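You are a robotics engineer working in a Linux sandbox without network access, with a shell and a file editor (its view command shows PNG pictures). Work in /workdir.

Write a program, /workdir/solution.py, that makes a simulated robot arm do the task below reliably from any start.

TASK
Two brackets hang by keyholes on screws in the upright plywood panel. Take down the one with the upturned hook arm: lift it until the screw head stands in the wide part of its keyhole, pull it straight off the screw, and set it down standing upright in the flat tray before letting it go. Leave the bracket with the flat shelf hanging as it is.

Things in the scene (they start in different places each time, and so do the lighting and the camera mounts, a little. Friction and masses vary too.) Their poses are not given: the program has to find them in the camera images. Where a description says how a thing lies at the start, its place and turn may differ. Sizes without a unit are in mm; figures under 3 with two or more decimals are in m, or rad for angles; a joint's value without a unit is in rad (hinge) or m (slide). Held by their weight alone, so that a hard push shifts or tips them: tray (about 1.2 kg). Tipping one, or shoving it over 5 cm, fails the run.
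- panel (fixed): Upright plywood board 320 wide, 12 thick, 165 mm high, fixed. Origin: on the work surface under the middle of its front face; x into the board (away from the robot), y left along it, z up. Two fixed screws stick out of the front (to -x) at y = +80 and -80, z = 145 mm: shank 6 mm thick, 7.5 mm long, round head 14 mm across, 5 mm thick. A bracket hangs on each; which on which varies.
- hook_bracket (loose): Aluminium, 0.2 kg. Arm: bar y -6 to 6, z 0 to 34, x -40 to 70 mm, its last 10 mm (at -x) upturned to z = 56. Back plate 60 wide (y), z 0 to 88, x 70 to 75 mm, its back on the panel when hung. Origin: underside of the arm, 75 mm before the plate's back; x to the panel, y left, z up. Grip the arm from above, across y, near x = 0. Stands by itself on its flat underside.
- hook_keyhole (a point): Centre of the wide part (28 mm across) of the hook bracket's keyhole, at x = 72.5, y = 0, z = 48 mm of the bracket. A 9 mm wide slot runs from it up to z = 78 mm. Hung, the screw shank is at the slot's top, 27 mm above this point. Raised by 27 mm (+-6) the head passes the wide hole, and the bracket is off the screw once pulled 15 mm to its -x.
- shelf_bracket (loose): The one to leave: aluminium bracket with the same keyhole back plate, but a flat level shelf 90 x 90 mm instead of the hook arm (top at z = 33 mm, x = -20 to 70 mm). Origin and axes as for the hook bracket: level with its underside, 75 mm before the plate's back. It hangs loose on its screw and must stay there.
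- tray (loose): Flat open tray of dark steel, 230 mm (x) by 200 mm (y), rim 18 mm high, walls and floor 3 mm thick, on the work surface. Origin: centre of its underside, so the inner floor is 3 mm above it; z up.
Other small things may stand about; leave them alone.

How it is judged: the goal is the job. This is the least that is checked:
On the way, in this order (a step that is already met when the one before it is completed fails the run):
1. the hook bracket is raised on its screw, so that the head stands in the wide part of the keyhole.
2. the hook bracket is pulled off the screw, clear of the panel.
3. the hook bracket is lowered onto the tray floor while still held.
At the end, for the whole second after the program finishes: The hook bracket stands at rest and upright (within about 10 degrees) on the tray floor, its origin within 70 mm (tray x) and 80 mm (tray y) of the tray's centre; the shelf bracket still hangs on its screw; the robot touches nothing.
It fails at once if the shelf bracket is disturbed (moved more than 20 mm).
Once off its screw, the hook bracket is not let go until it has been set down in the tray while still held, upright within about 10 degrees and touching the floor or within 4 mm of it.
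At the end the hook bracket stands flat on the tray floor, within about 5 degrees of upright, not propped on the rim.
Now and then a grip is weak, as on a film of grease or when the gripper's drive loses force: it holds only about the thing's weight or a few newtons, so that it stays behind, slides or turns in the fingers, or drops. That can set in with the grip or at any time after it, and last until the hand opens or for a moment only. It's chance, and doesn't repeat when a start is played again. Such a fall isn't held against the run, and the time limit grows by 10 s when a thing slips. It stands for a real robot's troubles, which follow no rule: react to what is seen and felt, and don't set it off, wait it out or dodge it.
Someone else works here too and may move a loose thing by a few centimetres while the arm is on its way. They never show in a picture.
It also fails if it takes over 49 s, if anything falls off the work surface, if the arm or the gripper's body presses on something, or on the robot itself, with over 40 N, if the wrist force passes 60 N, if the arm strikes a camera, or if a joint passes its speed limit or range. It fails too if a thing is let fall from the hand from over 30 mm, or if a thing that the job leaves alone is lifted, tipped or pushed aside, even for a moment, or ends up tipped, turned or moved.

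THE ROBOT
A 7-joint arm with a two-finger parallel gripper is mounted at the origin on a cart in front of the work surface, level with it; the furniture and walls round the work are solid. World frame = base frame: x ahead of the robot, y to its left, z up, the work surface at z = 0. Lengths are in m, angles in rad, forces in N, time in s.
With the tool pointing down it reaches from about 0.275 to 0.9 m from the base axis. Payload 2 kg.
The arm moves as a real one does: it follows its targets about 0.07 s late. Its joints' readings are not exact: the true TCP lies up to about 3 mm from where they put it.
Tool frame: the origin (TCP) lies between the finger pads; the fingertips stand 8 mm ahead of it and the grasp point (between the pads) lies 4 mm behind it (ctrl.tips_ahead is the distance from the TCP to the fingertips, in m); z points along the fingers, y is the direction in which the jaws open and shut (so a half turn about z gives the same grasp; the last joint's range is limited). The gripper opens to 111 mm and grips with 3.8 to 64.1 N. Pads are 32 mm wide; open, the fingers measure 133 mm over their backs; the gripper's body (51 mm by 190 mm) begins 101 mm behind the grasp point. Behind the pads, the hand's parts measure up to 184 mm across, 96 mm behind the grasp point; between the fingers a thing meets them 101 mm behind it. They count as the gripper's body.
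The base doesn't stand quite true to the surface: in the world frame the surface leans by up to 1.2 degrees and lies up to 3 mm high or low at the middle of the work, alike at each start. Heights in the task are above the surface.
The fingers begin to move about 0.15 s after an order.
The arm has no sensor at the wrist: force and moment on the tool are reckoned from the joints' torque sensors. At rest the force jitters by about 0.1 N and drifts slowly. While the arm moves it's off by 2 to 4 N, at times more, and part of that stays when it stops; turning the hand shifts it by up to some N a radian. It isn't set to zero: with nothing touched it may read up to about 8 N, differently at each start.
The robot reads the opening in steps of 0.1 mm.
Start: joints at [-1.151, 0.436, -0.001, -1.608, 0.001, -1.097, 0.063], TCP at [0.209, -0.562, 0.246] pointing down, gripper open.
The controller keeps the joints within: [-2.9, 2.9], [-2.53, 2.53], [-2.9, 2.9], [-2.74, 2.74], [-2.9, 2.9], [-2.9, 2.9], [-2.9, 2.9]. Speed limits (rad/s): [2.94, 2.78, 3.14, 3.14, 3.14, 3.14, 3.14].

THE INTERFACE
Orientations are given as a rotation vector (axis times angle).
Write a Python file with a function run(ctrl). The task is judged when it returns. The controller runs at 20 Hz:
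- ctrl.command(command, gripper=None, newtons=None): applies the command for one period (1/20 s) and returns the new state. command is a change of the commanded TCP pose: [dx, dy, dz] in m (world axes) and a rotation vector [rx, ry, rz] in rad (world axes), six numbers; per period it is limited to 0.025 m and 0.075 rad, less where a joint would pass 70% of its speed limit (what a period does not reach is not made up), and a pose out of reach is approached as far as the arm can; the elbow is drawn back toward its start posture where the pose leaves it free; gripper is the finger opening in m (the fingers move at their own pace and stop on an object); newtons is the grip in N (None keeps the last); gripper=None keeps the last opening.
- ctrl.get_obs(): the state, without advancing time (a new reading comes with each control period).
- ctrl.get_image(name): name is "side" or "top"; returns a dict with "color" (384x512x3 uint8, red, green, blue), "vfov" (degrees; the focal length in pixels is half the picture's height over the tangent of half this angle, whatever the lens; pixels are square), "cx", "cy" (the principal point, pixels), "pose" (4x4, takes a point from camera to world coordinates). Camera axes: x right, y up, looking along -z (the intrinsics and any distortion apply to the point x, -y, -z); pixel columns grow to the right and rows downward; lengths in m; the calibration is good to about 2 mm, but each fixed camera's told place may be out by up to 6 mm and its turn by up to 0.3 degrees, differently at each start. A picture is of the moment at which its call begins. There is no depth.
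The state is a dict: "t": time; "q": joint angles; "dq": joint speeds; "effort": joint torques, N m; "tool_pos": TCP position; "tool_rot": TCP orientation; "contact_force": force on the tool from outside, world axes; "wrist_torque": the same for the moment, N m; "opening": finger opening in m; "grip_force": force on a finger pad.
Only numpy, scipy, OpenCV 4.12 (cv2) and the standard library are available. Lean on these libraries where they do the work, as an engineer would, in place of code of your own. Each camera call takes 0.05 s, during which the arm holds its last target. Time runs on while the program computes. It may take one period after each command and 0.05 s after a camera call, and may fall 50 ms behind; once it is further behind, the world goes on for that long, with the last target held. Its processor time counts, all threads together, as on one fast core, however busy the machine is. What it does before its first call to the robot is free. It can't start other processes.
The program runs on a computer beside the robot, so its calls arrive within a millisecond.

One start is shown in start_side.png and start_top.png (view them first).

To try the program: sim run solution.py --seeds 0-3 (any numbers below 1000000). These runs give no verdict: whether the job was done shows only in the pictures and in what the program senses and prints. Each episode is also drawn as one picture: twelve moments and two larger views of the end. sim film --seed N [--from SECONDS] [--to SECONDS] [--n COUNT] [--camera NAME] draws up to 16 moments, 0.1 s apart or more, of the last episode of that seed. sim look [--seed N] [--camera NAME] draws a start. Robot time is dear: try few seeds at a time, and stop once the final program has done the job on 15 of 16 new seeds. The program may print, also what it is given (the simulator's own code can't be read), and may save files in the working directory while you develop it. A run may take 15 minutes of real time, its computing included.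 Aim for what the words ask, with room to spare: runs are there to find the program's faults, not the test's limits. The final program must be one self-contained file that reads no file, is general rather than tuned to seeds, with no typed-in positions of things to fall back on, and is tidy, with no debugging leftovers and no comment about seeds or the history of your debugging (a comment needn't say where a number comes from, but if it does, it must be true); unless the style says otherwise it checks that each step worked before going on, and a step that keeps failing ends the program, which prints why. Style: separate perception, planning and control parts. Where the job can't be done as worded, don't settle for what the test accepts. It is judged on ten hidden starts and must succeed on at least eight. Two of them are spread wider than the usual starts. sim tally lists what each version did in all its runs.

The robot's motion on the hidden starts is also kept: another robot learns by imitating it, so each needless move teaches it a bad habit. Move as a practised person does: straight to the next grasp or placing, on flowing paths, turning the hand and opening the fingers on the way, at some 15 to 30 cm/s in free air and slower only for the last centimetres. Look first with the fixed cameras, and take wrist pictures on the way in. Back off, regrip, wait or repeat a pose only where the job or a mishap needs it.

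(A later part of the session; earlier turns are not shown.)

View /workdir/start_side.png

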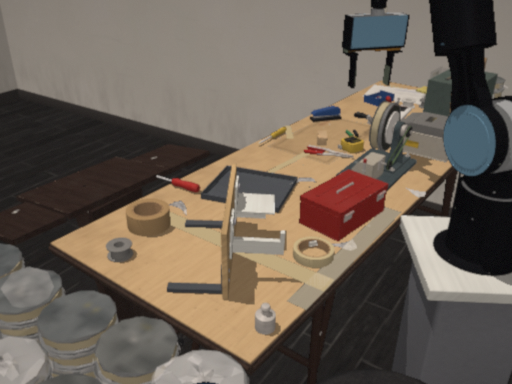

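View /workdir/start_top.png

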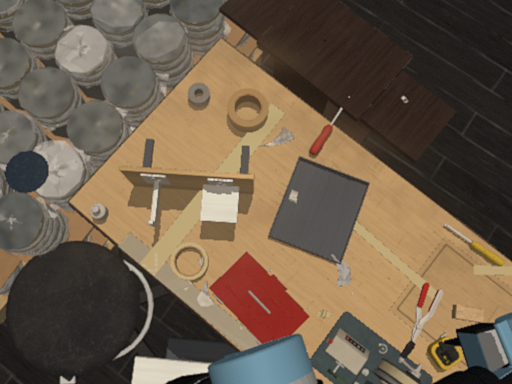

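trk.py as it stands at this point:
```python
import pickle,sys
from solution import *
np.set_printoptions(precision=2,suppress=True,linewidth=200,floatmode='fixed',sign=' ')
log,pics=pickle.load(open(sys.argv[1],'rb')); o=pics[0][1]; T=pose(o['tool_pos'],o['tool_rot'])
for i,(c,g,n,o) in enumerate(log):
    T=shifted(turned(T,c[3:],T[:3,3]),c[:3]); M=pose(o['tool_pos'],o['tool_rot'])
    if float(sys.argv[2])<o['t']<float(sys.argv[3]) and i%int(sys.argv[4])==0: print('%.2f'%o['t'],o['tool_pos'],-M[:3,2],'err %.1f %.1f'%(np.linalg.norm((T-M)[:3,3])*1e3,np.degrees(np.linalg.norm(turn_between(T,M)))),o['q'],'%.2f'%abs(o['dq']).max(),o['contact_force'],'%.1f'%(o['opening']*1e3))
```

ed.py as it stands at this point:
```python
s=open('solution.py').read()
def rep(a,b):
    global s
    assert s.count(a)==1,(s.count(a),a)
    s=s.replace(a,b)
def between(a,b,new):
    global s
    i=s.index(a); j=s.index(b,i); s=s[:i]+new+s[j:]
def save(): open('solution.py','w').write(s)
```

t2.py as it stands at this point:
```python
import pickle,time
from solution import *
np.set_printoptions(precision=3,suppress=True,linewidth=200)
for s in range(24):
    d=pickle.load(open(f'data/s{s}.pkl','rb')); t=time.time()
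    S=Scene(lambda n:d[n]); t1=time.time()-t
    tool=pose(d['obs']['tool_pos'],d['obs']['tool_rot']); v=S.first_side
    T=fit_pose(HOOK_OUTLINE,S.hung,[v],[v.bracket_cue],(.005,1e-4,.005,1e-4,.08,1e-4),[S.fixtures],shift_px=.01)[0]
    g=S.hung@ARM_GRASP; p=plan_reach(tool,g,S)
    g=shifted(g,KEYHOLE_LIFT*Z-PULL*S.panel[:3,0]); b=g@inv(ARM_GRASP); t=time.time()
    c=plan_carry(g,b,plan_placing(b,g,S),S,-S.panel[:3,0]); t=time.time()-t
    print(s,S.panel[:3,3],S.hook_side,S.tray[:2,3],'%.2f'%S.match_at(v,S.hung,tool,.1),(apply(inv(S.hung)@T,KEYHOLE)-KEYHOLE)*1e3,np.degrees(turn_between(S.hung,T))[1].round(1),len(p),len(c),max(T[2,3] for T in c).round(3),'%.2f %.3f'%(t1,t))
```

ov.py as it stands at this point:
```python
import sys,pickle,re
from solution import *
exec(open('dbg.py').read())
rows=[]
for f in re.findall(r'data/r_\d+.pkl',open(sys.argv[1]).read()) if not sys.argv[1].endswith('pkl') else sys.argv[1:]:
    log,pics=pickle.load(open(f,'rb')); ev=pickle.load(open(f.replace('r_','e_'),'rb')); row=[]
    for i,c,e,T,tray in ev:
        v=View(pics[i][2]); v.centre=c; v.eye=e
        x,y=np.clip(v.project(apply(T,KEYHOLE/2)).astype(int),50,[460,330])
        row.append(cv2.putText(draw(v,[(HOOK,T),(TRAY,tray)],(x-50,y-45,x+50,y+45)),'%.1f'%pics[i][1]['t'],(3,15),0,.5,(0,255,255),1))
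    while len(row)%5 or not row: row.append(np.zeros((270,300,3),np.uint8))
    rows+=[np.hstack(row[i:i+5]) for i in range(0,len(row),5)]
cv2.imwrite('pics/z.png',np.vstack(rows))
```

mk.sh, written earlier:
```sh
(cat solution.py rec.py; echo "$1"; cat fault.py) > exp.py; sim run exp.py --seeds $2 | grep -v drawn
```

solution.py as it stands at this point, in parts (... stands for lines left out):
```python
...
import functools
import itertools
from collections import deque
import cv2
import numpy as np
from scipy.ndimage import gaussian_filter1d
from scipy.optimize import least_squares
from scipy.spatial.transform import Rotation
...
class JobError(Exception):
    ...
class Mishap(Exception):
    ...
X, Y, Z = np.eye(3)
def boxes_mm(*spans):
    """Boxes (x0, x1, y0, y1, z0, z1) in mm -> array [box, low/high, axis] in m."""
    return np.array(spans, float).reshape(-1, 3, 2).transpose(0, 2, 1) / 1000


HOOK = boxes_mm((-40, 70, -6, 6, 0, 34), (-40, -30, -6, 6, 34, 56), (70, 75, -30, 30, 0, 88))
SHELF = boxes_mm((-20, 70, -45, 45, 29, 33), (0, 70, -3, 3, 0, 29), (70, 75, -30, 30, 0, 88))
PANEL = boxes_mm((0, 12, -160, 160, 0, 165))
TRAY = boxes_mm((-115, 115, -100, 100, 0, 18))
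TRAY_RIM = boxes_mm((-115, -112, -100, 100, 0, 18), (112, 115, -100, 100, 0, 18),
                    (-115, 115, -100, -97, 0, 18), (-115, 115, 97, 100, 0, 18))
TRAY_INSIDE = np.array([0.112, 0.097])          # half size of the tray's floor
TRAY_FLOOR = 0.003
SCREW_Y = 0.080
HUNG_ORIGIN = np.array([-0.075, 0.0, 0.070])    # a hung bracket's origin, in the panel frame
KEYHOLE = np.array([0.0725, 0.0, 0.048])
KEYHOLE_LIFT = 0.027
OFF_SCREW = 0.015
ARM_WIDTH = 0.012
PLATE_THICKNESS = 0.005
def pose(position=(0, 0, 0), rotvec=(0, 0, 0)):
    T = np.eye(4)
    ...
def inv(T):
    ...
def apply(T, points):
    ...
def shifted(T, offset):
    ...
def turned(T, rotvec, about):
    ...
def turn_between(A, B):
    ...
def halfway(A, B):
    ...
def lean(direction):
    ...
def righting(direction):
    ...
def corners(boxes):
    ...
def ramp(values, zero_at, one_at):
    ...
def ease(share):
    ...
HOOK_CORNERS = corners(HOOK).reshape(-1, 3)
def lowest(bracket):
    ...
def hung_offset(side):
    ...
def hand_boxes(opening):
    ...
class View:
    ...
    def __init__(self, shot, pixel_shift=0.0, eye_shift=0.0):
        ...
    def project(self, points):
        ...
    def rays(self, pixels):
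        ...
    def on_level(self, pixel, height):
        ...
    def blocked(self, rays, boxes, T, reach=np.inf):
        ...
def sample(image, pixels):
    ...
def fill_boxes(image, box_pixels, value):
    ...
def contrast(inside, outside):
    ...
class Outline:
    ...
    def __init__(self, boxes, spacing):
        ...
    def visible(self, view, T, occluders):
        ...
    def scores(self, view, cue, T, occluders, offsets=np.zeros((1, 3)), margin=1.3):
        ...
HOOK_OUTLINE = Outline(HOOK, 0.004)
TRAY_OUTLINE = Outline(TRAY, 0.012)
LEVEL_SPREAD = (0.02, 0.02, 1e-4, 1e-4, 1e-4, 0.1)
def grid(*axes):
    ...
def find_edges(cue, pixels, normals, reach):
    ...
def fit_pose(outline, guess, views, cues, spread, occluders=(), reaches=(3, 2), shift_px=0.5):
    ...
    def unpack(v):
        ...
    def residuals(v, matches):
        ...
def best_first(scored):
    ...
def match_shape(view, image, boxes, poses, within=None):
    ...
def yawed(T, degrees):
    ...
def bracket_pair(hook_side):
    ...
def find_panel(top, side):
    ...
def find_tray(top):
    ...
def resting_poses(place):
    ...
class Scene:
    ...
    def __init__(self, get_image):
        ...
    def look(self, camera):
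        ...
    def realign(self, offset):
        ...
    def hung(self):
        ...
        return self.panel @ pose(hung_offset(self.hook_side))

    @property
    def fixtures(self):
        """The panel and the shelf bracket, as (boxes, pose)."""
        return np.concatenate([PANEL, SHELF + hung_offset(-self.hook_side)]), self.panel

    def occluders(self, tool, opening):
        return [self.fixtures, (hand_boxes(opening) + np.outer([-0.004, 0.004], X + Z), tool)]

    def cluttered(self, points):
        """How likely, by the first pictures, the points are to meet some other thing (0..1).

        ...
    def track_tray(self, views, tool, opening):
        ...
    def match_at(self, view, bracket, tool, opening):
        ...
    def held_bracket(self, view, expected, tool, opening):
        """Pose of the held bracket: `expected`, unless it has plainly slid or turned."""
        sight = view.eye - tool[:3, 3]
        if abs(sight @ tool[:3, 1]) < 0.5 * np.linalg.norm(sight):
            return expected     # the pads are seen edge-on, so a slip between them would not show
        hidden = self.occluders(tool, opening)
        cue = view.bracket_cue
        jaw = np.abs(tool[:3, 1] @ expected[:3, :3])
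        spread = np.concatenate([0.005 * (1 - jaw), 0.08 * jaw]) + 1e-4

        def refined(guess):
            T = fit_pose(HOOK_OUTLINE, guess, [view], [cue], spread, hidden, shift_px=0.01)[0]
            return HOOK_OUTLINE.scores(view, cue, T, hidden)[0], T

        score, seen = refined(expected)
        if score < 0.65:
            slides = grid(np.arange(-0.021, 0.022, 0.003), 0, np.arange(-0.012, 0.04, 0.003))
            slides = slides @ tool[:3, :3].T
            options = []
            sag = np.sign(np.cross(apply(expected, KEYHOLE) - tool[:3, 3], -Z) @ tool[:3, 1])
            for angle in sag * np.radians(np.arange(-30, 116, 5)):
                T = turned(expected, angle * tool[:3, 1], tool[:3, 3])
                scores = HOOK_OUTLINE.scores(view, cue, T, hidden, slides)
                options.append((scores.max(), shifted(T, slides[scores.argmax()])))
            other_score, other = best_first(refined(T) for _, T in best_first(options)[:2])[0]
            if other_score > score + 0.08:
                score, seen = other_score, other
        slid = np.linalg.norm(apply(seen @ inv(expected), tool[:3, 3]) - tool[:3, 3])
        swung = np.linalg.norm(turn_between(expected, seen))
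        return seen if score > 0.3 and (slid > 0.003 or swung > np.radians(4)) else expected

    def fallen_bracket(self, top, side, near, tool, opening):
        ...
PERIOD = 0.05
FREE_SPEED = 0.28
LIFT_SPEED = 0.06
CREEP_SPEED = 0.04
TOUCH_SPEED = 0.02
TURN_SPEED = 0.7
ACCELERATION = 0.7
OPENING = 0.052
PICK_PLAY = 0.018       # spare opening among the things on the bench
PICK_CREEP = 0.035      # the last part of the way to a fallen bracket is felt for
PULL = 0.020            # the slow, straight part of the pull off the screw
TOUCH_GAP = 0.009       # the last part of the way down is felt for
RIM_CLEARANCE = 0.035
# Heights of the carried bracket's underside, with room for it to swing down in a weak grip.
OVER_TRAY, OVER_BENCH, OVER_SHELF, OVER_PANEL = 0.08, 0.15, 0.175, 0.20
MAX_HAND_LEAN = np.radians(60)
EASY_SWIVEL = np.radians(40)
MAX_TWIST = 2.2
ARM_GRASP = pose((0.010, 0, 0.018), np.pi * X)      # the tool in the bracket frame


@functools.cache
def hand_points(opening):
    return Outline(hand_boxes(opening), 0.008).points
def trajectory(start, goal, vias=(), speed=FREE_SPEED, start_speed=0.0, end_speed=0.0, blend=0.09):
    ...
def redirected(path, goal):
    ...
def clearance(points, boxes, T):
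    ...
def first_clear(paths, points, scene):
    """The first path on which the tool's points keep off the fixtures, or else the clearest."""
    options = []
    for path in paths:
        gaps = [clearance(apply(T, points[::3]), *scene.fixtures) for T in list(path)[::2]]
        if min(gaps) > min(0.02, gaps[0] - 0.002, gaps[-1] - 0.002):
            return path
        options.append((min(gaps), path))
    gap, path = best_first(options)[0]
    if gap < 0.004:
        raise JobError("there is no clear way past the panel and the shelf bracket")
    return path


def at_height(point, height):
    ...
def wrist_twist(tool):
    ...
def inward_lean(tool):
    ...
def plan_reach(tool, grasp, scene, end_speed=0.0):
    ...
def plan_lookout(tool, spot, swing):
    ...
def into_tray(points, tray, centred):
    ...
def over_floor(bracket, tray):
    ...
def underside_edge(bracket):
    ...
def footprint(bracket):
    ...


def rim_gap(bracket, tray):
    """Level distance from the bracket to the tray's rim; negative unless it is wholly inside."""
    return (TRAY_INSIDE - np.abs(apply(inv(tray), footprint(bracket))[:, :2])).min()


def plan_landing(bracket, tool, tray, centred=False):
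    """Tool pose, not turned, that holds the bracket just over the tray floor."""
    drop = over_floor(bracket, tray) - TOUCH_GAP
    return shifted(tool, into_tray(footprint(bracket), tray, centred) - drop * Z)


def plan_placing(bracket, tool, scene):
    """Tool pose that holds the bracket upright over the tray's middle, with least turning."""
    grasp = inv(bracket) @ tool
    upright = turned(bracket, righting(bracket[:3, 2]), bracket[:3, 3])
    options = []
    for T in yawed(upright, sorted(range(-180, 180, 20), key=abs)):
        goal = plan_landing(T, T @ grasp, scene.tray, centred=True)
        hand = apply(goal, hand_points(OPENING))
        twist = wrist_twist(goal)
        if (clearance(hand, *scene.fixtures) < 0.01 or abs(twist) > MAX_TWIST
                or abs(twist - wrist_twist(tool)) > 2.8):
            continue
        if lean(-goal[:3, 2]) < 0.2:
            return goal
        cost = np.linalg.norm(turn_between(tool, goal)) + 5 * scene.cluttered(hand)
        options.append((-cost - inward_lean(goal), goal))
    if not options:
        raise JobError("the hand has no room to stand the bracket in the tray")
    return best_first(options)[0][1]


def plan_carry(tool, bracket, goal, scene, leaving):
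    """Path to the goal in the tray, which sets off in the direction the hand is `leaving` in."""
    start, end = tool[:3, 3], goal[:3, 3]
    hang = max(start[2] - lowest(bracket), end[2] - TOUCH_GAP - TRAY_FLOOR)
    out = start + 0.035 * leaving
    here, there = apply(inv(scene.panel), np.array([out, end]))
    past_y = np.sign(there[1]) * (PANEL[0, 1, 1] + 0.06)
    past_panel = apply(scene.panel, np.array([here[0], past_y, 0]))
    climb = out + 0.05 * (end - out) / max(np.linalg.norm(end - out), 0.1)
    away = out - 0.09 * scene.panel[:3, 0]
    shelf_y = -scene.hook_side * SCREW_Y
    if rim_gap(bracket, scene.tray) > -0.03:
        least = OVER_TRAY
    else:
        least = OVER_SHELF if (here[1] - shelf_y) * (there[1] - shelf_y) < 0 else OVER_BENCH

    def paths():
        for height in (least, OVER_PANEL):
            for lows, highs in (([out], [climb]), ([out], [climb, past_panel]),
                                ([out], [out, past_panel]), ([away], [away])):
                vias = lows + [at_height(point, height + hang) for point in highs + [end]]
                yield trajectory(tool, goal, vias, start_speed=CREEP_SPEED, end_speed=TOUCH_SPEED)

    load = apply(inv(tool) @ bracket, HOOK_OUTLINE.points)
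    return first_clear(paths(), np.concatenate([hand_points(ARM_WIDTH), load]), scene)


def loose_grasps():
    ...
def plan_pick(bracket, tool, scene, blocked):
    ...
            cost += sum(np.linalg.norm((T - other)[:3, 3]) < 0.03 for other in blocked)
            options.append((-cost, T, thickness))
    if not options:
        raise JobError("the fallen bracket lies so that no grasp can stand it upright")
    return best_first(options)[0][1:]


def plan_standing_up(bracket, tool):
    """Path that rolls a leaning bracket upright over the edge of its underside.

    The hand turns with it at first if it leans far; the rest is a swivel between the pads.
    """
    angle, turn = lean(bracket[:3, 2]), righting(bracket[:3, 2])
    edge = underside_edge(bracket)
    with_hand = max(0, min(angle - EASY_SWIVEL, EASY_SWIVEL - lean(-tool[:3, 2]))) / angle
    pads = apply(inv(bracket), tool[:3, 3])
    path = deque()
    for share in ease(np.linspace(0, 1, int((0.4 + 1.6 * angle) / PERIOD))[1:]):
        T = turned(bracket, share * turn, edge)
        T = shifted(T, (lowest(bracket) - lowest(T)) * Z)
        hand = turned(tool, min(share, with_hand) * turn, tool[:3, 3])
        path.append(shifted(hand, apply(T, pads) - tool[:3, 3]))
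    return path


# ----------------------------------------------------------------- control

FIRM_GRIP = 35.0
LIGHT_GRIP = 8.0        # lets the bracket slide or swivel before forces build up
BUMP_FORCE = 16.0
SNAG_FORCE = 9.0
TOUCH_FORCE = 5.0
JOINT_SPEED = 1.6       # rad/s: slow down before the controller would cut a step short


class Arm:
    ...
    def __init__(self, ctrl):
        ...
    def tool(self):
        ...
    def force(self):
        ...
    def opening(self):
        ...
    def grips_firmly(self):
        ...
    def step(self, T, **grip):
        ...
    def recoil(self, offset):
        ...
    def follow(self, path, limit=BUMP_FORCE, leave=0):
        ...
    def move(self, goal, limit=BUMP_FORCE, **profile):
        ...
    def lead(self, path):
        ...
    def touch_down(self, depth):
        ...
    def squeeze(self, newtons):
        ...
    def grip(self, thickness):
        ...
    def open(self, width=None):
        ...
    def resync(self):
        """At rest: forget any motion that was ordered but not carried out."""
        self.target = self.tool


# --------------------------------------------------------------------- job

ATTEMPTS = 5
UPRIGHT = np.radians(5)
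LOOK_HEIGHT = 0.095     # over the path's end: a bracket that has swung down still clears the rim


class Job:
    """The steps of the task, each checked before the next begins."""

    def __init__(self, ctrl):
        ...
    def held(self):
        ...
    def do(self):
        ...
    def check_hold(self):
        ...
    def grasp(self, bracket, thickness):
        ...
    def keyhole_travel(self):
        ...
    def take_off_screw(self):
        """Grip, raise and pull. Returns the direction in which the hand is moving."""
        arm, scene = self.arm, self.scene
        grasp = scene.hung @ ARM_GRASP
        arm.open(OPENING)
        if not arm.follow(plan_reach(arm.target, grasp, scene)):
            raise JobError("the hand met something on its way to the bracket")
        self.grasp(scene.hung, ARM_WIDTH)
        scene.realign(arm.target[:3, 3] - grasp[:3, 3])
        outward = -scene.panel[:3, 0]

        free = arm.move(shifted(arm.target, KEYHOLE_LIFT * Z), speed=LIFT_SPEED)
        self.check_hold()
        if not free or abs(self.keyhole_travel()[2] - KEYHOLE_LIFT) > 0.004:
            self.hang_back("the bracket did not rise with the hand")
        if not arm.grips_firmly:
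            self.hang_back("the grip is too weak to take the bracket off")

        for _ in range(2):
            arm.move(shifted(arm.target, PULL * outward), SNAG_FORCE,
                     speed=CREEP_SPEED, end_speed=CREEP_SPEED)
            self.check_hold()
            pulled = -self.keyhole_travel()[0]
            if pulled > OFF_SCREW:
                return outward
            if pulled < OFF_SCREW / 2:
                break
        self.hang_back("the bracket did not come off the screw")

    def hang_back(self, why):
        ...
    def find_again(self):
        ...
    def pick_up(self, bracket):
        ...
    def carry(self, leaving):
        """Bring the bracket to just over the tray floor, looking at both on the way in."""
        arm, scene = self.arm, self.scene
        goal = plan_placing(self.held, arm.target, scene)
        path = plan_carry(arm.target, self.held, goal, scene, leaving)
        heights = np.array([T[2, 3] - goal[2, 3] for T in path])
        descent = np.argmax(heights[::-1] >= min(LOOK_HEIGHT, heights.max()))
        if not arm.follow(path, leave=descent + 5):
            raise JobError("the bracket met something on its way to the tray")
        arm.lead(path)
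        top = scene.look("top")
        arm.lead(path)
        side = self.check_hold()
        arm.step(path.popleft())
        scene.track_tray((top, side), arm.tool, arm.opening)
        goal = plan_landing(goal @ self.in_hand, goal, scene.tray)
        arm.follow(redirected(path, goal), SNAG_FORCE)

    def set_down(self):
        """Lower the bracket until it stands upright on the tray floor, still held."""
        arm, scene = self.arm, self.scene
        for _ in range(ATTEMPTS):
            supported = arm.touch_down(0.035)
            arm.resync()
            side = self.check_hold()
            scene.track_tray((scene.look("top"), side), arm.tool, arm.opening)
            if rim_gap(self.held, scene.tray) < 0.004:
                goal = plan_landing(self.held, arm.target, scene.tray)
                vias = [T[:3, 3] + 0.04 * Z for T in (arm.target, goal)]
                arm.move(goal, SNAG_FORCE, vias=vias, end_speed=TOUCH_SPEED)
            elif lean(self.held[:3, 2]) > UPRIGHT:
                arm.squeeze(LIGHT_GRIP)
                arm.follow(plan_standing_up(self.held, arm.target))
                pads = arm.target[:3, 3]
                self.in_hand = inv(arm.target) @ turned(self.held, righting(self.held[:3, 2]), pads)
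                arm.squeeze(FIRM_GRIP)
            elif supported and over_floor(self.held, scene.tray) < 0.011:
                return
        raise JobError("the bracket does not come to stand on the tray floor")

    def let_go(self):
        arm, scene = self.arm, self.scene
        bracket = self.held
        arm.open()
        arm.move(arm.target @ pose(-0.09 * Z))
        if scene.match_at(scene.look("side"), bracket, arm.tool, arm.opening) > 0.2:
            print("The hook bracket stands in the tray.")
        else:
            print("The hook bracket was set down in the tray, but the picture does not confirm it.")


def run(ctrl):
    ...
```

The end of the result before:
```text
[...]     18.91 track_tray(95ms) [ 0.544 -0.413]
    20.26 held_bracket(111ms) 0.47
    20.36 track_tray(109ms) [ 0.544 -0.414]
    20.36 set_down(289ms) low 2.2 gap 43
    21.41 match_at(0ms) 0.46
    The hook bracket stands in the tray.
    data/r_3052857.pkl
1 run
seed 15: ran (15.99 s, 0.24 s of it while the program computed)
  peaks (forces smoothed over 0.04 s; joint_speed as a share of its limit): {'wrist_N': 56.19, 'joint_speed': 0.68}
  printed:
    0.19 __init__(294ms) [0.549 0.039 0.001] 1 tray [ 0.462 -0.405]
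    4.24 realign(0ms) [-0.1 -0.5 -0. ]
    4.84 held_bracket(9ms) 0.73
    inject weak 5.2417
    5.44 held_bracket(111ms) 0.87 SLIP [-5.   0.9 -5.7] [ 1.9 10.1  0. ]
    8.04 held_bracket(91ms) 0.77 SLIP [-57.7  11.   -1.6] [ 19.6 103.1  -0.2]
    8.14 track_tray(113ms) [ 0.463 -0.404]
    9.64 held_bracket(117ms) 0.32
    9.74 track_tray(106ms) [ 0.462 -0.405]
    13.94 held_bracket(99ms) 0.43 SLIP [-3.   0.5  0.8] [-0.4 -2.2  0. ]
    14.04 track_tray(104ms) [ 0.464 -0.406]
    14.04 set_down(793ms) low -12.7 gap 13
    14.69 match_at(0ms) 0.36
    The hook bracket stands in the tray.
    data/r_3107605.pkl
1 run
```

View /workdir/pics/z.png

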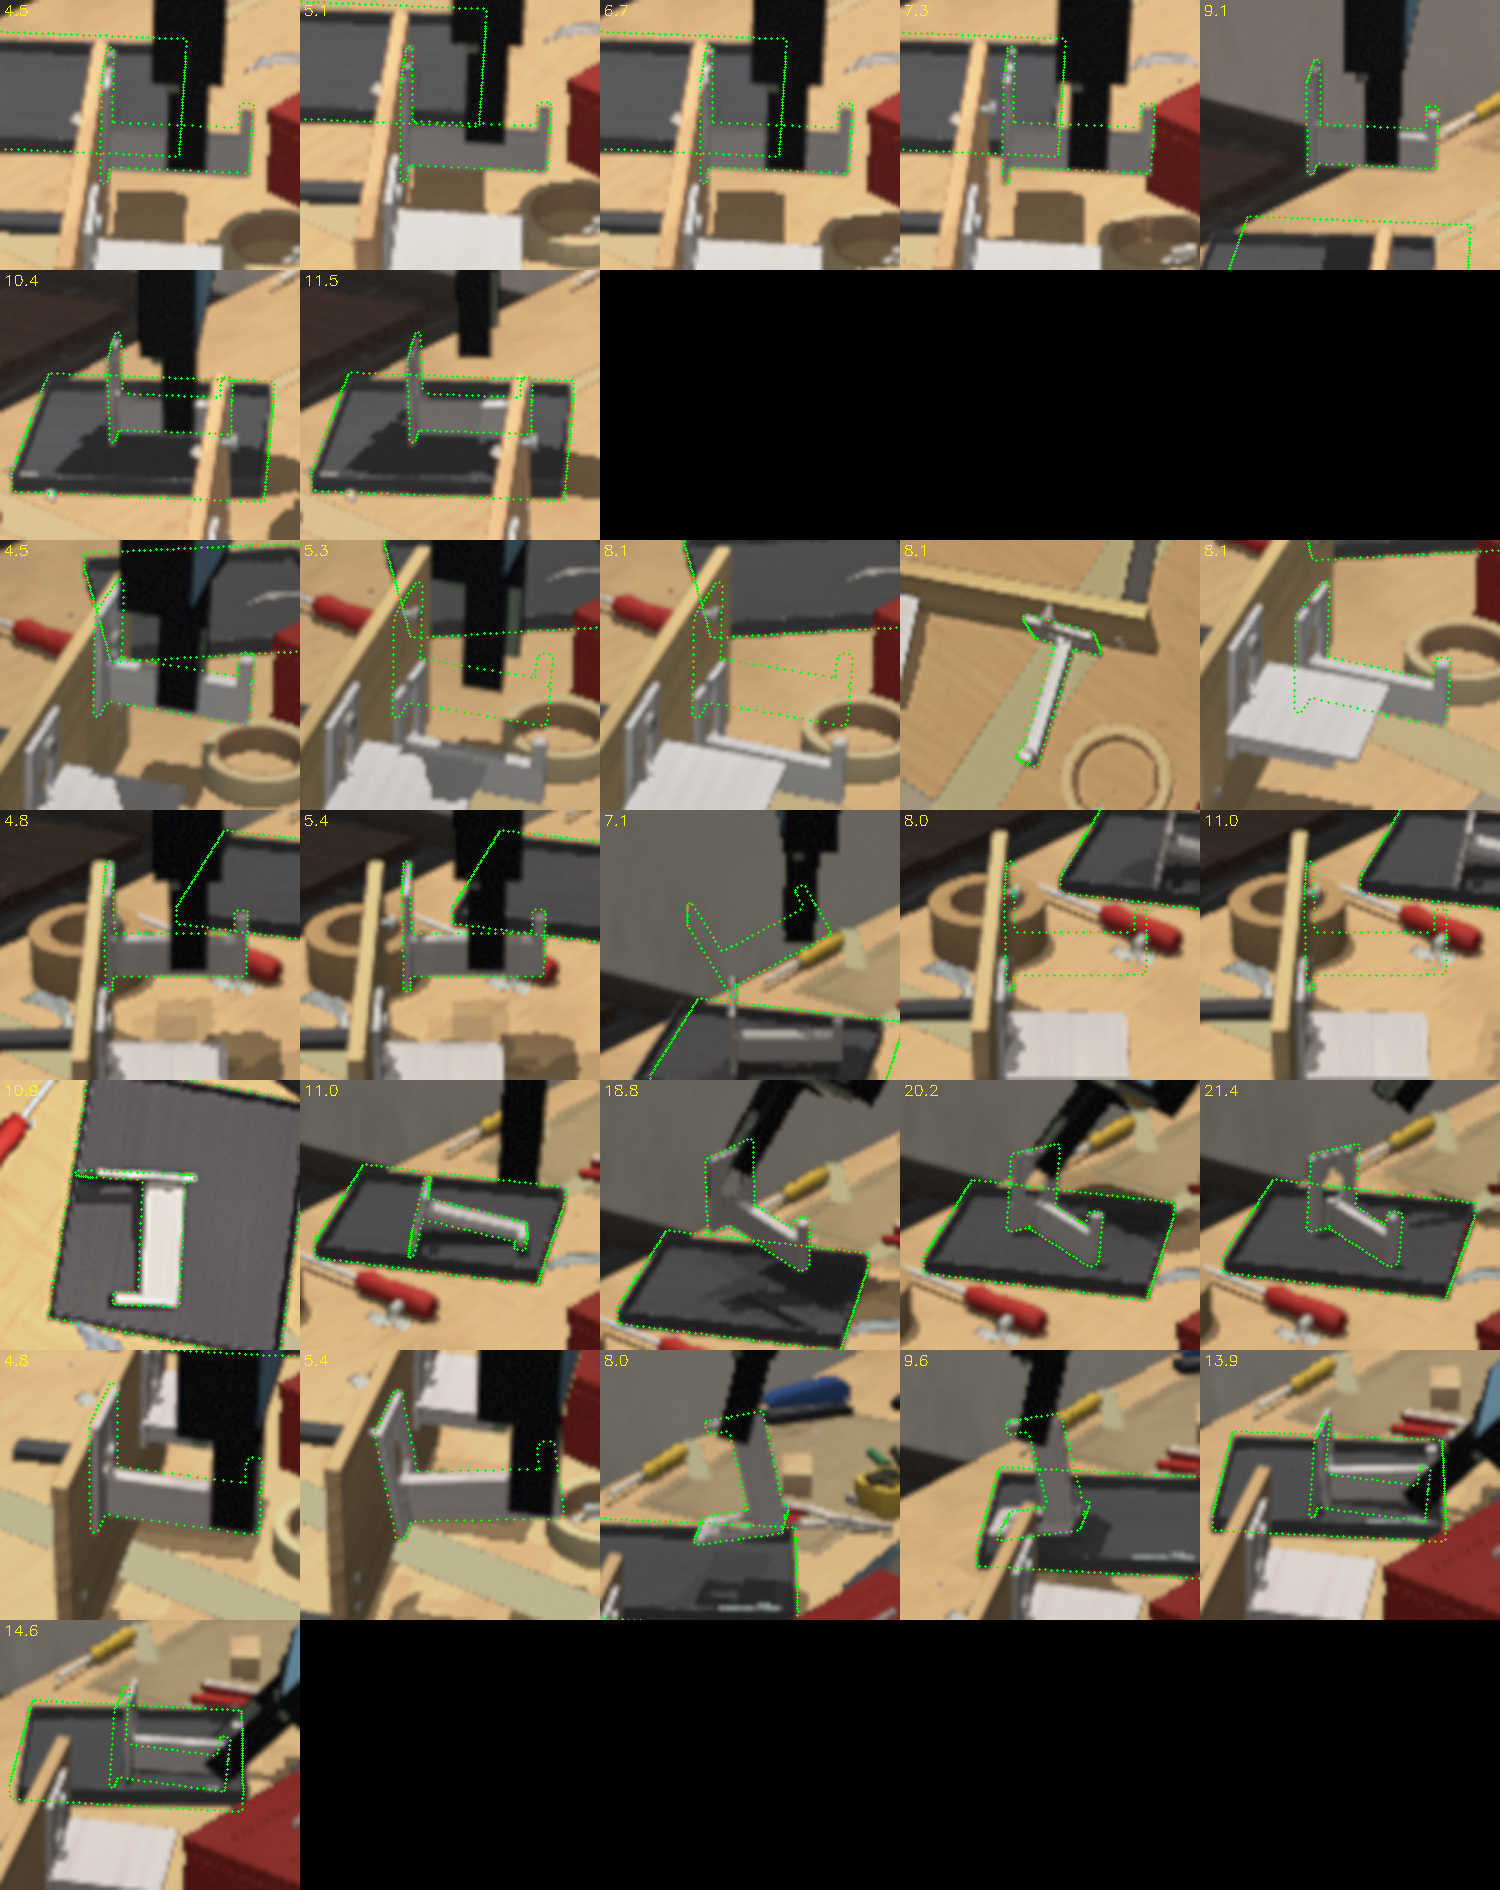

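```bash
cd /workdir; python3 trk.py data/r_3107605.pkl 9.3 13 5; python3 trk.py data/r_3107605.pkl 13 15 1; cp data/r_3107605.pkl data/swing15.pkl; cp data/e_3107605.pkl data/swing15e.pkl
cat > t7.py <<'E'
import pickle,glob
from solution import *
np.set_printoptions(precision=1,suppress=True)
for f in sorted(glob.glob('data/e_*')):
    ev=pickle.load(open(f,'rb')); log,pics=pickle.load(open(f.replace('e_','r_'),'rb')); it=iter(pics); S=Scene(lambda n:next(it)[2])
    out=[]
    for i,c,e,T,_ in ev[:2]:
        v=View(pics[i][2]); v.centre=c; v.eye=e; o=pics[i][1]; tool=pose(o['tool_pos'],o['tool_rot'])
        F=fit_pose(HOOK_OUTLINE,T,[v],[v.bracket_cue],(.005,1e-4,.005,1e-4,.08,1e-4),S.occluders(tool,.012),shift_px=.01)[0]
        out.append((apply(inv(F),tool[:3,3])*1e3,np.degrees(turn_between(T,F))[1].round(1)))
    print(f,*[x for o in out for x in o])
E
python3 t7.py
```

```text
9.49 [ 0.54 -0.40  0.11] [-0.18  0.03  0.98] err 1.5 0.0 [-0.59  0.62 -0.05 -1.68  0.17 -0.69 -0.57] 0.04 [-3.46 -1.00  1.35] 12.0
9.89 [ 0.53 -0.40  0.11] [-0.17  0.03  0.98] err 1.0 0.4 [-0.60  0.62 -0.04 -1.68  0.16 -0.69 -0.56] 0.05 [-6.50 -0.21  7.68] 12.1
10.14 [ 0.53 -0.40  0.11] [-0.21  0.04  0.98] err 1.8 1.3 [-0.62  0.60 -0.02 -1.73  0.18 -0.63 -0.60] 0.40 [-6.00 -0.22  4.94] 12.0
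10.39 [ 0.52 -0.40  0.11] [-0.30  0.05  0.95] err 3.4 1.9 [-0.70  0.56  0.04 -1.83  0.26 -0.50 -0.70] 0.66 [-3.36 -0.21 -1.12] 12.0
10.64 [ 0.51 -0.39  0.10] [-0.43  0.08  0.90] err 8.0 2.1 [-0.89  0.50  0.22 -1.98  0.42 -0.30 -0.92] 1.16 [-0.33 -2.11  6.61] 12.1
10.89 [ 0.49 -0.39  0.11] [-0.54  0.10  0.84] err 1.3 0.7 [-1.25  0.47  0.57 -2.14  0.60 -0.13 -1.18] 0.81 [-4.11  0.07 -1.97] 12.0
11.14 [ 0.48 -0.39  0.11] [-0.62  0.11  0.78] err 3.9 1.4 [-1.55  0.50  0.92 -2.26  0.67  0.02 -1.30] 0.77 [-1.84  1.81  8.10] 12.0
11.39 [ 0.47 -0.39  0.11] [-0.62  0.12  0.78] err 8.2 0.9 [-1.63  0.51  1.00 -2.31  0.63  0.06 -1.27] 0.28 [-1.61 -3.09  2.97] 12.0
11.64 [ 0.44 -0.38  0.10] [-0.62  0.12  0.78] err 8.3 0.9 [-1.70  0.51  1.06 -2.37  0.57  0.09 -1.24] 0.28 [-2.30 -1.22  4.46] 12.0
11.89 [ 0.42 -0.38  0.09] [-0.62  0.11  0.78] err 6.9 0.9 [-1.76  0.53  1.10 -2.42  0.51  0.13 -1.21] 0.25 [-2.64 -1.66  2.75] 12.0
12.14 [ 0.41 -0.38  0.08] [-0.62  0.11  0.78] err 6.2 1.0 [-1.79  0.56  1.11 -2.46  0.45  0.17 -1.18] 0.25 [-3.74 -2.19  1.49] 12.0
12.39 [ 0.39 -0.37  0.06] [-0.62  0.11  0.78] err 5.9 0.9 [-1.80  0.60  1.10 -2.49  0.39  0.21 -1.16] 0.21 [-2.38 -0.05  1.61] 12.0
12.64 [ 0.38 -0.37  0.05] [-0.62  0.11  0.78] err 3.9 1.0 [-1.80  0.64  1.07 -2.51  0.34  0.25 -1.15] 0.17 [-2.27 -1.24  1.27] 12.0
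12.89 [ 0.38 -0.37  0.04] [-0.62  0.11  0.78] err 3.7 0.9 [-1.79  0.67  1.05 -2.52  0.31  0.28 -1.14] 0.13 [-1.94 -0.75  8.09] 12.0
13.04 [ 0.38 -0.37  0.03] [-0.62  0.11  0.77] err 4.0 0.8 [-1.79  0.68  1.03 -2.52  0.29  0.29 -1.14] 0.13 [ 0.94 -0.37  9.65] 12.0
13.09 [ 0.38 -0.37  0.03] [-0.62  0.12  0.77] err 4.3 0.8 [-1.78  0.68  1.03 -2.52  0.28  0.30 -1.14] 0.11 [ 2.41 -0.74 10.80] 12.0
13.14 [ 0.38 -0.37  0.03] [-0.62  0.12  0.77] err 4.7 0.8 [-1.78  0.69  1.03 -2.52  0.28  0.30 -1.13] 0.10 [ 3.04 -0.90 11.02] 12.0
13.19 [ 0.38 -0.37  0.03] [-0.62  0.12  0.77] err 4.9 0.8 [-1.78  0.69  1.03 -2.52  0.27  0.30 -1.13] 0.10 [ 3.72 -1.26 11.54] 12.0
13.24 [ 0.38 -0.37  0.03] [-0.62  0.12  0.77] err 5.0 0.8 [-1.78  0.69  1.02 -2.52  0.27  0.30 -1.13] 0.09 [ 4.20 -1.37 11.05] 12.0
13.29 [ 0.38 -0.37  0.03] [-0.62  0.12  0.77] err 5.0 0.8 [-1.78  0.69  1.02 -2.52  0.26  0.30 -1.12] 0.08 [ 4.22 -1.93 10.18] 12.0
13.34 [ 0.38 -0.37  0.03] [-0.62  0.12  0.77] err 5.2 0.8 [-1.78  0.69  1.02 -2.52  0.26  0.30 -1.12] 0.08 [ 3.85 -1.29 11.25] 12.0
13.39 [ 0.38 -0.37  0.03] [-0.62  0.12  0.77] err 5.4 0.8 [-1.77  0.69  1.02 -2.52  0.25  0.31 -1.12] 0.09 [ 4.51 -0.51 11.45] 12.0
13.44 [ 0.38 -0.37  0.03] [-0.62  0.12  0.77] err 5.6 0.8 [-1.77  0.69  1.01 -2.52  0.25  0.31 -1.12] 0.09 [ 5.49 -0.92 12.12] 12.0
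13.49 [ 0.38 -0.37  0.03] [-0.62  0.12  0.77] err 5.8 0.9 [-1.77  0.69  1.01 -2.52  0.25  0.31 -1.11] 0.09 [ 6.63 -1.34 12.52] 12.0
13.54 [ 0.38 -0.37  0.03] [-0.62  0.12  0.77] err 6.0 0.9 [-1.77  0.70  1.01 -2.52  0.24  0.31 -1.11] 0.09 [ 7.42 -1.69 12.82] 12.0
13.59 [ 0.38 -0.37  0.03] [-0.62  0.12  0.77] err 6.1 0.9 [-1.76  0.70  1.00 -2.52  0.24  0.32 -1.11] 0.09 [ 7.88 -2.04 13.14] 12.0
13.64 [ 0.38 -0.37  0.02] [-0.62  0.12  0.77] err 6.3 0.9 [-1.76  0.70  1.00 -2.52  0.23  0.32 -1.11] 0.09 [ 8.16 -2.09 13.35] 12.0
13.69 [ 0.38 -0.37  0.02] [-0.62  0.12  0.77] err 6.4 0.9 [-1.76  0.70  1.00 -2.52  0.23  0.32 -1.11] 0.09 [ 8.07 -2.19 13.54] 12.0
13.74 [ 0.38 -0.37  0.02] [-0.63  0.12  0.77] err 6.6 0.9 [-1.76  0.71  0.99 -2.52  0.22  0.32 -1.10] 0.09 [ 8.33 -1.94 15.28] 12.0
13.79 [ 0.38 -0.37  0.02] [-0.63  0.12  0.77] err 6.9 0.9 [-1.75  0.71  0.99 -2.52  0.22  0.33 -1.10] 0.09 [ 8.01 -1.64 15.95] 12.0
13.84 [ 0.38 -0.37  0.02] [-0.63  0.12  0.77] err 7.2 0.9 [-1.75  0.71  0.99 -2.52  0.21  0.33 -1.10] 0.10 [-5.96  4.67 48.27] 12.0
13.89 [ 0.38 -0.37  0.02] [-0.63  0.12  0.77] err 1.3 0.7 [-1.75  0.71  0.98 -2.52  0.21  0.33 -1.09] 0.14 [-15.05   6.57  63.78] 12.0
14.09 [ 0.38 -0.37  0.02] [-0.62  0.12  0.77] err 3.8 0.8 [-1.74  0.70  0.98 -2.51  0.22  0.32 -1.08] 0.04 [-2.49 -1.77  6.89] 11.8
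14.14 [ 0.38 -0.37  0.02] [-0.62  0.12  0.77] err 3.8 0.8 [-1.74  0.70  0.98 -2.51  0.22  0.32 -1.08] 0.07 [-2.58 -1.28  6.85] 11.8
14.19 [ 0.38 -0.37  0.02] [-0.62  0.12  0.77] err 3.8 0.8 [-1.73  0.70  0.97 -2.51  0.21  0.32 -1.08] 0.08 [-3.27 -0.22  9.57] 11.8
14.24 [ 0.38 -0.37  0.02] [-0.62  0.12  0.77] err 3.9 0.8 [-1.73  0.70  0.97 -2.51  0.21  0.32 -1.07] 0.09 [-2.07  2.52 12.92] 18.1
14.29 [ 0.38 -0.37  0.02] [-0.62  0.11  0.77] err 4.0 0.8 [-1.73  0.70  0.97 -2.51  0.20  0.32 -1.07] 0.08 [-1.23  2.45 13.09] 29.6
14.34 [ 0.38 -0.37  0.02] [-0.62  0.11  0.77] err 4.2 0.8 [-1.73  0.70  0.97 -2.51  0.20  0.32 -1.06] 0.08 [-1.54  2.56 13.43] 42.5
14.39 [ 0.38 -0.37  0.02] [-0.62  0.11  0.77] err 4.8 0.8 [-1.73  0.70  0.97 -2.51  0.19  0.32 -1.06] 0.09 [-1.30  2.25 12.97] 48.6
14.44 [ 0.38 -0.37  0.02] [-0.62  0.11  0.77] err 6.5 0.8 [-1.73  0.70  0.97 -2.51  0.19  0.32 -1.05] 0.11 [ 0.55 -0.29  3.45] 50.8
14.49 [ 0.38 -0.37  0.02] [-0.62  0.11  0.77] err 8.7 0.8 [-1.73  0.70  0.97 -2.51  0.19  0.32 -1.05] 0.15 [ 0.78 -1.98 -0.92] 51.6
14.54 [ 0.38 -0.37  0.02] [-0.62  0.11  0.78] err 11.0 0.9 [-1.74  0.69  0.97 -2.52  0.18  0.31 -1.04] 0.19 [ 2.56 -1.93 -1.36] 51.9
14.59 [ 0.38 -0.37  0.03] [-0.62  0.11  0.78] err 13.8 1.1 [-1.75  0.68  0.98 -2.52  0.17  0.31 -1.04] 0.30 [17.52 -1.33 -1.39] 52.0
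14.64 [ 0.37 -0.37  0.03] [-0.62  0.11  0.77] err 6.1 1.1 [-1.76  0.67  1.00 -2.53  0.17  0.30 -1.03] 0.22 [ 12.28   1.63   2.82] 52.0
data/e_3022318.pkl [10.1 -0.  20.2] -0.7 [10.5  0.1 53. ] -0.5
data/e_3052857.pkl [10.2  0.  18.7] -0.6 [10.2  0.  18.1] -0.5
data/e_3053414.pkl [10.4 -0.  20.3] -1.3 [10.3  0.  19.9] -1.0
data/e_3065141.pkl [ 9.2  0.  17.3] 1.8 [ 9.8  0.  17.1] 2.1
data/e_3077902.pkl [11.7  0.  19.4] 1.5 [11.1  0.  19. ] 1.0
data/e_3081852.pkl [10.8  0.  18.5] -0.7 [10.  -0.  17.9] -0.5
data/e_3107605.pkl [-19.2   0.   20.2] -1.0 [-18.7   0.   20.5] 0.2
data/e_3124323.pkl [10.1 -0.  20.9] -0.5 [ 9.7 -0.  20.6] 0.1
data/e_3128026.pkl [ 9.8 -0.  21.6] -0.2 [ 2.6 -0.5 51.8] 0.4
data/e_3155837.pkl [10.6 -0.  19. ] -1.1 [10.5 -0.  18.5] -0.5
data/e_3204681.pkl [10.1  0.  32.5] -0.1 [10.4 -0.1 32.1] -0.5
data/e_3278884.pkl [10.7 -0.  19.1] 0.6 [ 9.9 -0.6 17.5] -0.5
data/e_3305067.pkl [-7.2  0.  19.9] -0.7 [-7.5  0.  19.8] -0.3
data/e_3311785.pkl [-14.    0.   18.4] -0.1 [-14.1   0.   18.8] 1.1
data/e_3319530.pkl [10.8  0.  18.3] -0.8 [ 9.3 -0.  18.2] 0.0
data/e_3326472.pkl [10.1  0.  17.6] -0.4 [11.   0.  17.5] -0.9
data/e_3328198.pkl [11.1  0.  19.3] -0.5 [10.5 -0.  19. ] -0.6
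data/e_3377676.pkl [ 9.6  0.  16.9] -0.4 [10.1  0.  16.9] 0.4
```

```bash
cd /workdir; python3 - <<'E'
from ed import *
import ed
rep("slid > 0.003 or","slid > 0.0045 or")
rep("- KEYHOLE_LIFT) > 0.004","- KEYHOLE_LIFT) > 0.005")
rep("np.arange(-0.012, 0.04, 0.003)","np.arange(-0.021, 0.04, 0.003)")
rep("EASY_SWIVEL = np.radians(40)\n","")
rep("LIGHT_GRIP = 8.0 ","LIGHT_GRIP = 4.0 ")
between("def plan_standing_up","# ------",'''def plan_standing_up(bracket, tool):
    """Path that rolls a leaning bracket upright over the edge of its underside.

    The bracket swivels between the pads, which bear down a little so that the edge stays put.
    """
    angle, turn = lean(bracket[:3, 2]), righting(bracket[:3, 2])
    edge, floor = underside_edge(bracket), lowest(bracket)
    pads = apply(inv(bracket), tool[:3, 3])
    path = deque()
    for share in ease(np.linspace(0, 1, int((0.5 + 1.3 * angle) / PERIOD))[1:]):
        T = turned(bracket, share * turn, edge)
        point = apply(T, pads) + (floor - lowest(T) - 0.003 * share * angle) * Z
        point[2] = max(point[2], floor + ARM_GRASP[2, 3] + 0.004)
        path.append(shifted(tool, point - tool[:3, 3]))
    return path


''')
rep("TRAY = boxes_mm","SCREWS = boxes_mm((-13, 0, 73, 87, 138, 152), (-13, 0, -87, -73, 138, 152))\nTRAY = boxes_mm")
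rep('''    def occluders(''','''    @property
    def obstacles(self):
        """The fixtures together with the screws."""
        return np.concatenate([self.fixtures[0], SCREWS]), self.panel

    def occluders(''')
ed.s=ed.s.replace("*scene.fixtures","*scene.obstacles")
rep('''    away = out - 0.09 * scene.panel[:3, 0]
''','''    away = start + 0.02 * leaving - 0.06 * scene.panel[:3, 0]
''')
rep("([out], [out, past_panel]), ([away], [away])):","([out], [out, past_panel]), ([away], [away]),\n                                ([away], [away, past_panel + away - out])):")
rep("for T in list(path)[::2]]","for T in path]")
rep("            supported = arm.touch_down(0.035)\n","""            swung = lean(self.held[:3, 2]) > UPRIGHT
            depth = over_floor(self.held, scene.tray) + 0.004 if swung else 0.035
            supported = arm.touch_down(depth)
""")
rep('''def plan_landing(bracket, tool, tray, centred=False):
    """Tool pose, not turned, that holds the bracket just over the tray floor."""
''','''def plan_landing(bracket, tool, tray, centred=False):
    """Tool pose, not turned, that holds the bracket just over the tray floor."""
    centred = centred or lean(bracket[:3, 2]) > UPRIGHT
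''')
rep("UPRIGHT = np.radians(5)\n","")
rep("MAX_HAND_LEAN = np","UPRIGHT = np.radians(5)\nMAX_HAND_LEAN = np")
rep("        arm.move(arm.target @ pose(-0.09 * Z))\n","""        if not (arm.move(arm.target @ pose(-0.09 * Z)) or arm.move(shifted(arm.target, 0.09 * Z))):
            raise JobError("the hand cannot get clear of the tray")
""")
save()
E
python3 t2.py | awk '{print $1,$(NF-4),$(NF-3),$(NF-2),$NF}' | tr '\n' ';'; echo
(sh mk.sh "MODE,DELAY,LEN='drop',12,1" 19; sh mk.sh "MODE,DELAY,LEN='weak',20,500;ARM_GRASP[0,3]=-0.02" 15;  sh mk.sh "MODE,DELAY,LEN='weak',26,25;ARM_GRASP[0,3]=-0.02" 14) > run.log; cat run.log; python3 ov.py run.log
```

View /workdir/pics/z.png

```text
0 61 43 0.168 0.012;1 68 45 0.168 0.013;2 63 40 0.168 0.013;3 64 50 0.168 0.026;4 61 44 0.168 0.014;5 61 41 0.168 0.010;6 69 52 0.193 0.010;7 63 47 0.168 0.020;8 72 55 0.193 0.013;9 75 64 0.193 0.026;10 72 56 0.193 0.013;11 68 55 0.193 0.025;12 62 40 0.168 0.010;13 66 53 0.168 0.017;14 70 46 0.168 0.011;15 71 63 0.193 0.027;16 67 47 0.168 0.012;17 61 41 0.168 0.008;18 66 48 0.168 0.021;19 66 47 0.168 0.012;20 67 52 0.193 0.010;21 75 65 0.193 0.011;22 65 46 0.168 0.015;23 60 42 0.168 0.013;
seed 19: ran (14.57 s, 0.82 s of it while the program computed)
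  peaks (forces smoothed over 0.04 s; joint_speed as a share of its limit): {'wrist_N': 24.53, 'joint_speed': 0.26}
  printed:
    0.21 __init__(294ms) [0.582 0.122 0.001] -1 tray [ 0.491 -0.301]
    4.01 realign(0ms) [0. 0. 0.]
    4.61 held_bracket(12ms) 0.68
    inject drop 4.6083
    Trying again: the bracket slipped out of the fingers.
    5.36 match_at(0ms) -0.23
    8.21 match_at(2ms) -0.26
    8.26 track_tray(103ms) [ 0.492 -0.3  ]
    8.93 fallen_bracket(1411ms) pos [0.492 0.064 0.003] up [-0.007  0.019  1.   ] low 0.002
    Stopped: the bracket met something on its way to the tray.
    data/r_3128026.pkl
1 run
seed 15: ran (15.72 s, 0.38 s of it while the program computed)
  peaks (forces smoothed over 0.04 s; joint_speed as a share of its limit): {'wrist_N': 32.67, 'joint_speed': 0.27}
  printed:
    0.21 __init__(297ms) [0.549 0.039 0.001] 1 tray [ 0.462 -0.405]
    4.26 realign(0ms) [-0.1 -0.5 -0. ]
    4.86 held_bracket(12ms) 0.72
    inject weak 5.2583
    5.46 held_bracket(139ms) 0.87 SLIP [-5.   0.9 -5.7] [ 1.9 10.1  0. ]
    8.11 held_bracket(137ms) 0.77 SLIP [-57.8  11.   -1.7] [ 19.5 103.1  -0.2]
    8.21 track_tray(88ms) [ 0.463 -0.405]
    9.46 held_bracket(152ms) 0.62
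    9.56 track_tray(81ms) [ 0.462 -0.406]
    13.21 held_bracket(111ms) 0.08
    13.32 track_tray(95ms) [ 0.463 -0.405]
    13.32 set_down(723ms) low -14.6 gap 14
    14.43 match_at(0ms) 0.14
    The hook bracket was set down in the tray, but the picture does not confirm it.
    data/r_3107605.pkl
1 run
seed 14: ran (13.79 s, 0.14 s of it while the program computed)
  peaks (forces smoothed over 0.04 s; joint_speed as a share of its limit): {'wrist_N': 37.24, 'joint_speed': 0.21}
  printed:
    0.19 __init__(299ms) [0.635 0.112 0.001] -1 tray [ 0.587 -0.329]
    4.14 realign(0ms) [0. 0. 0.]
    4.74 held_bracket(12ms) 0.45
    5.34 held_bracket(8ms) 0.57
    inject weak 5.4917
    7.04 held_bracket(143ms) 0.67 SLIP [-48.1  -8.   -4. ] [-15.5  93.8  -0.4]
    7.14 track_tray(103ms) [ 0.586 -0.327]
    8.34 held_bracket(16ms) 0.66
    8.39 track_tray(70ms) [ 0.587 -0.329]
    11.34 held_bracket(115ms) 0.01
    11.39 track_tray(81ms) [ 0.587 -0.327]
    11.39 set_down(536ms) low -2.5 gap 10
    12.49 match_at(1ms) 0.09
    The hook bracket was set down in the tray, but the picture does not confirm it.
    data/r_3070140.pkl
1 run
```

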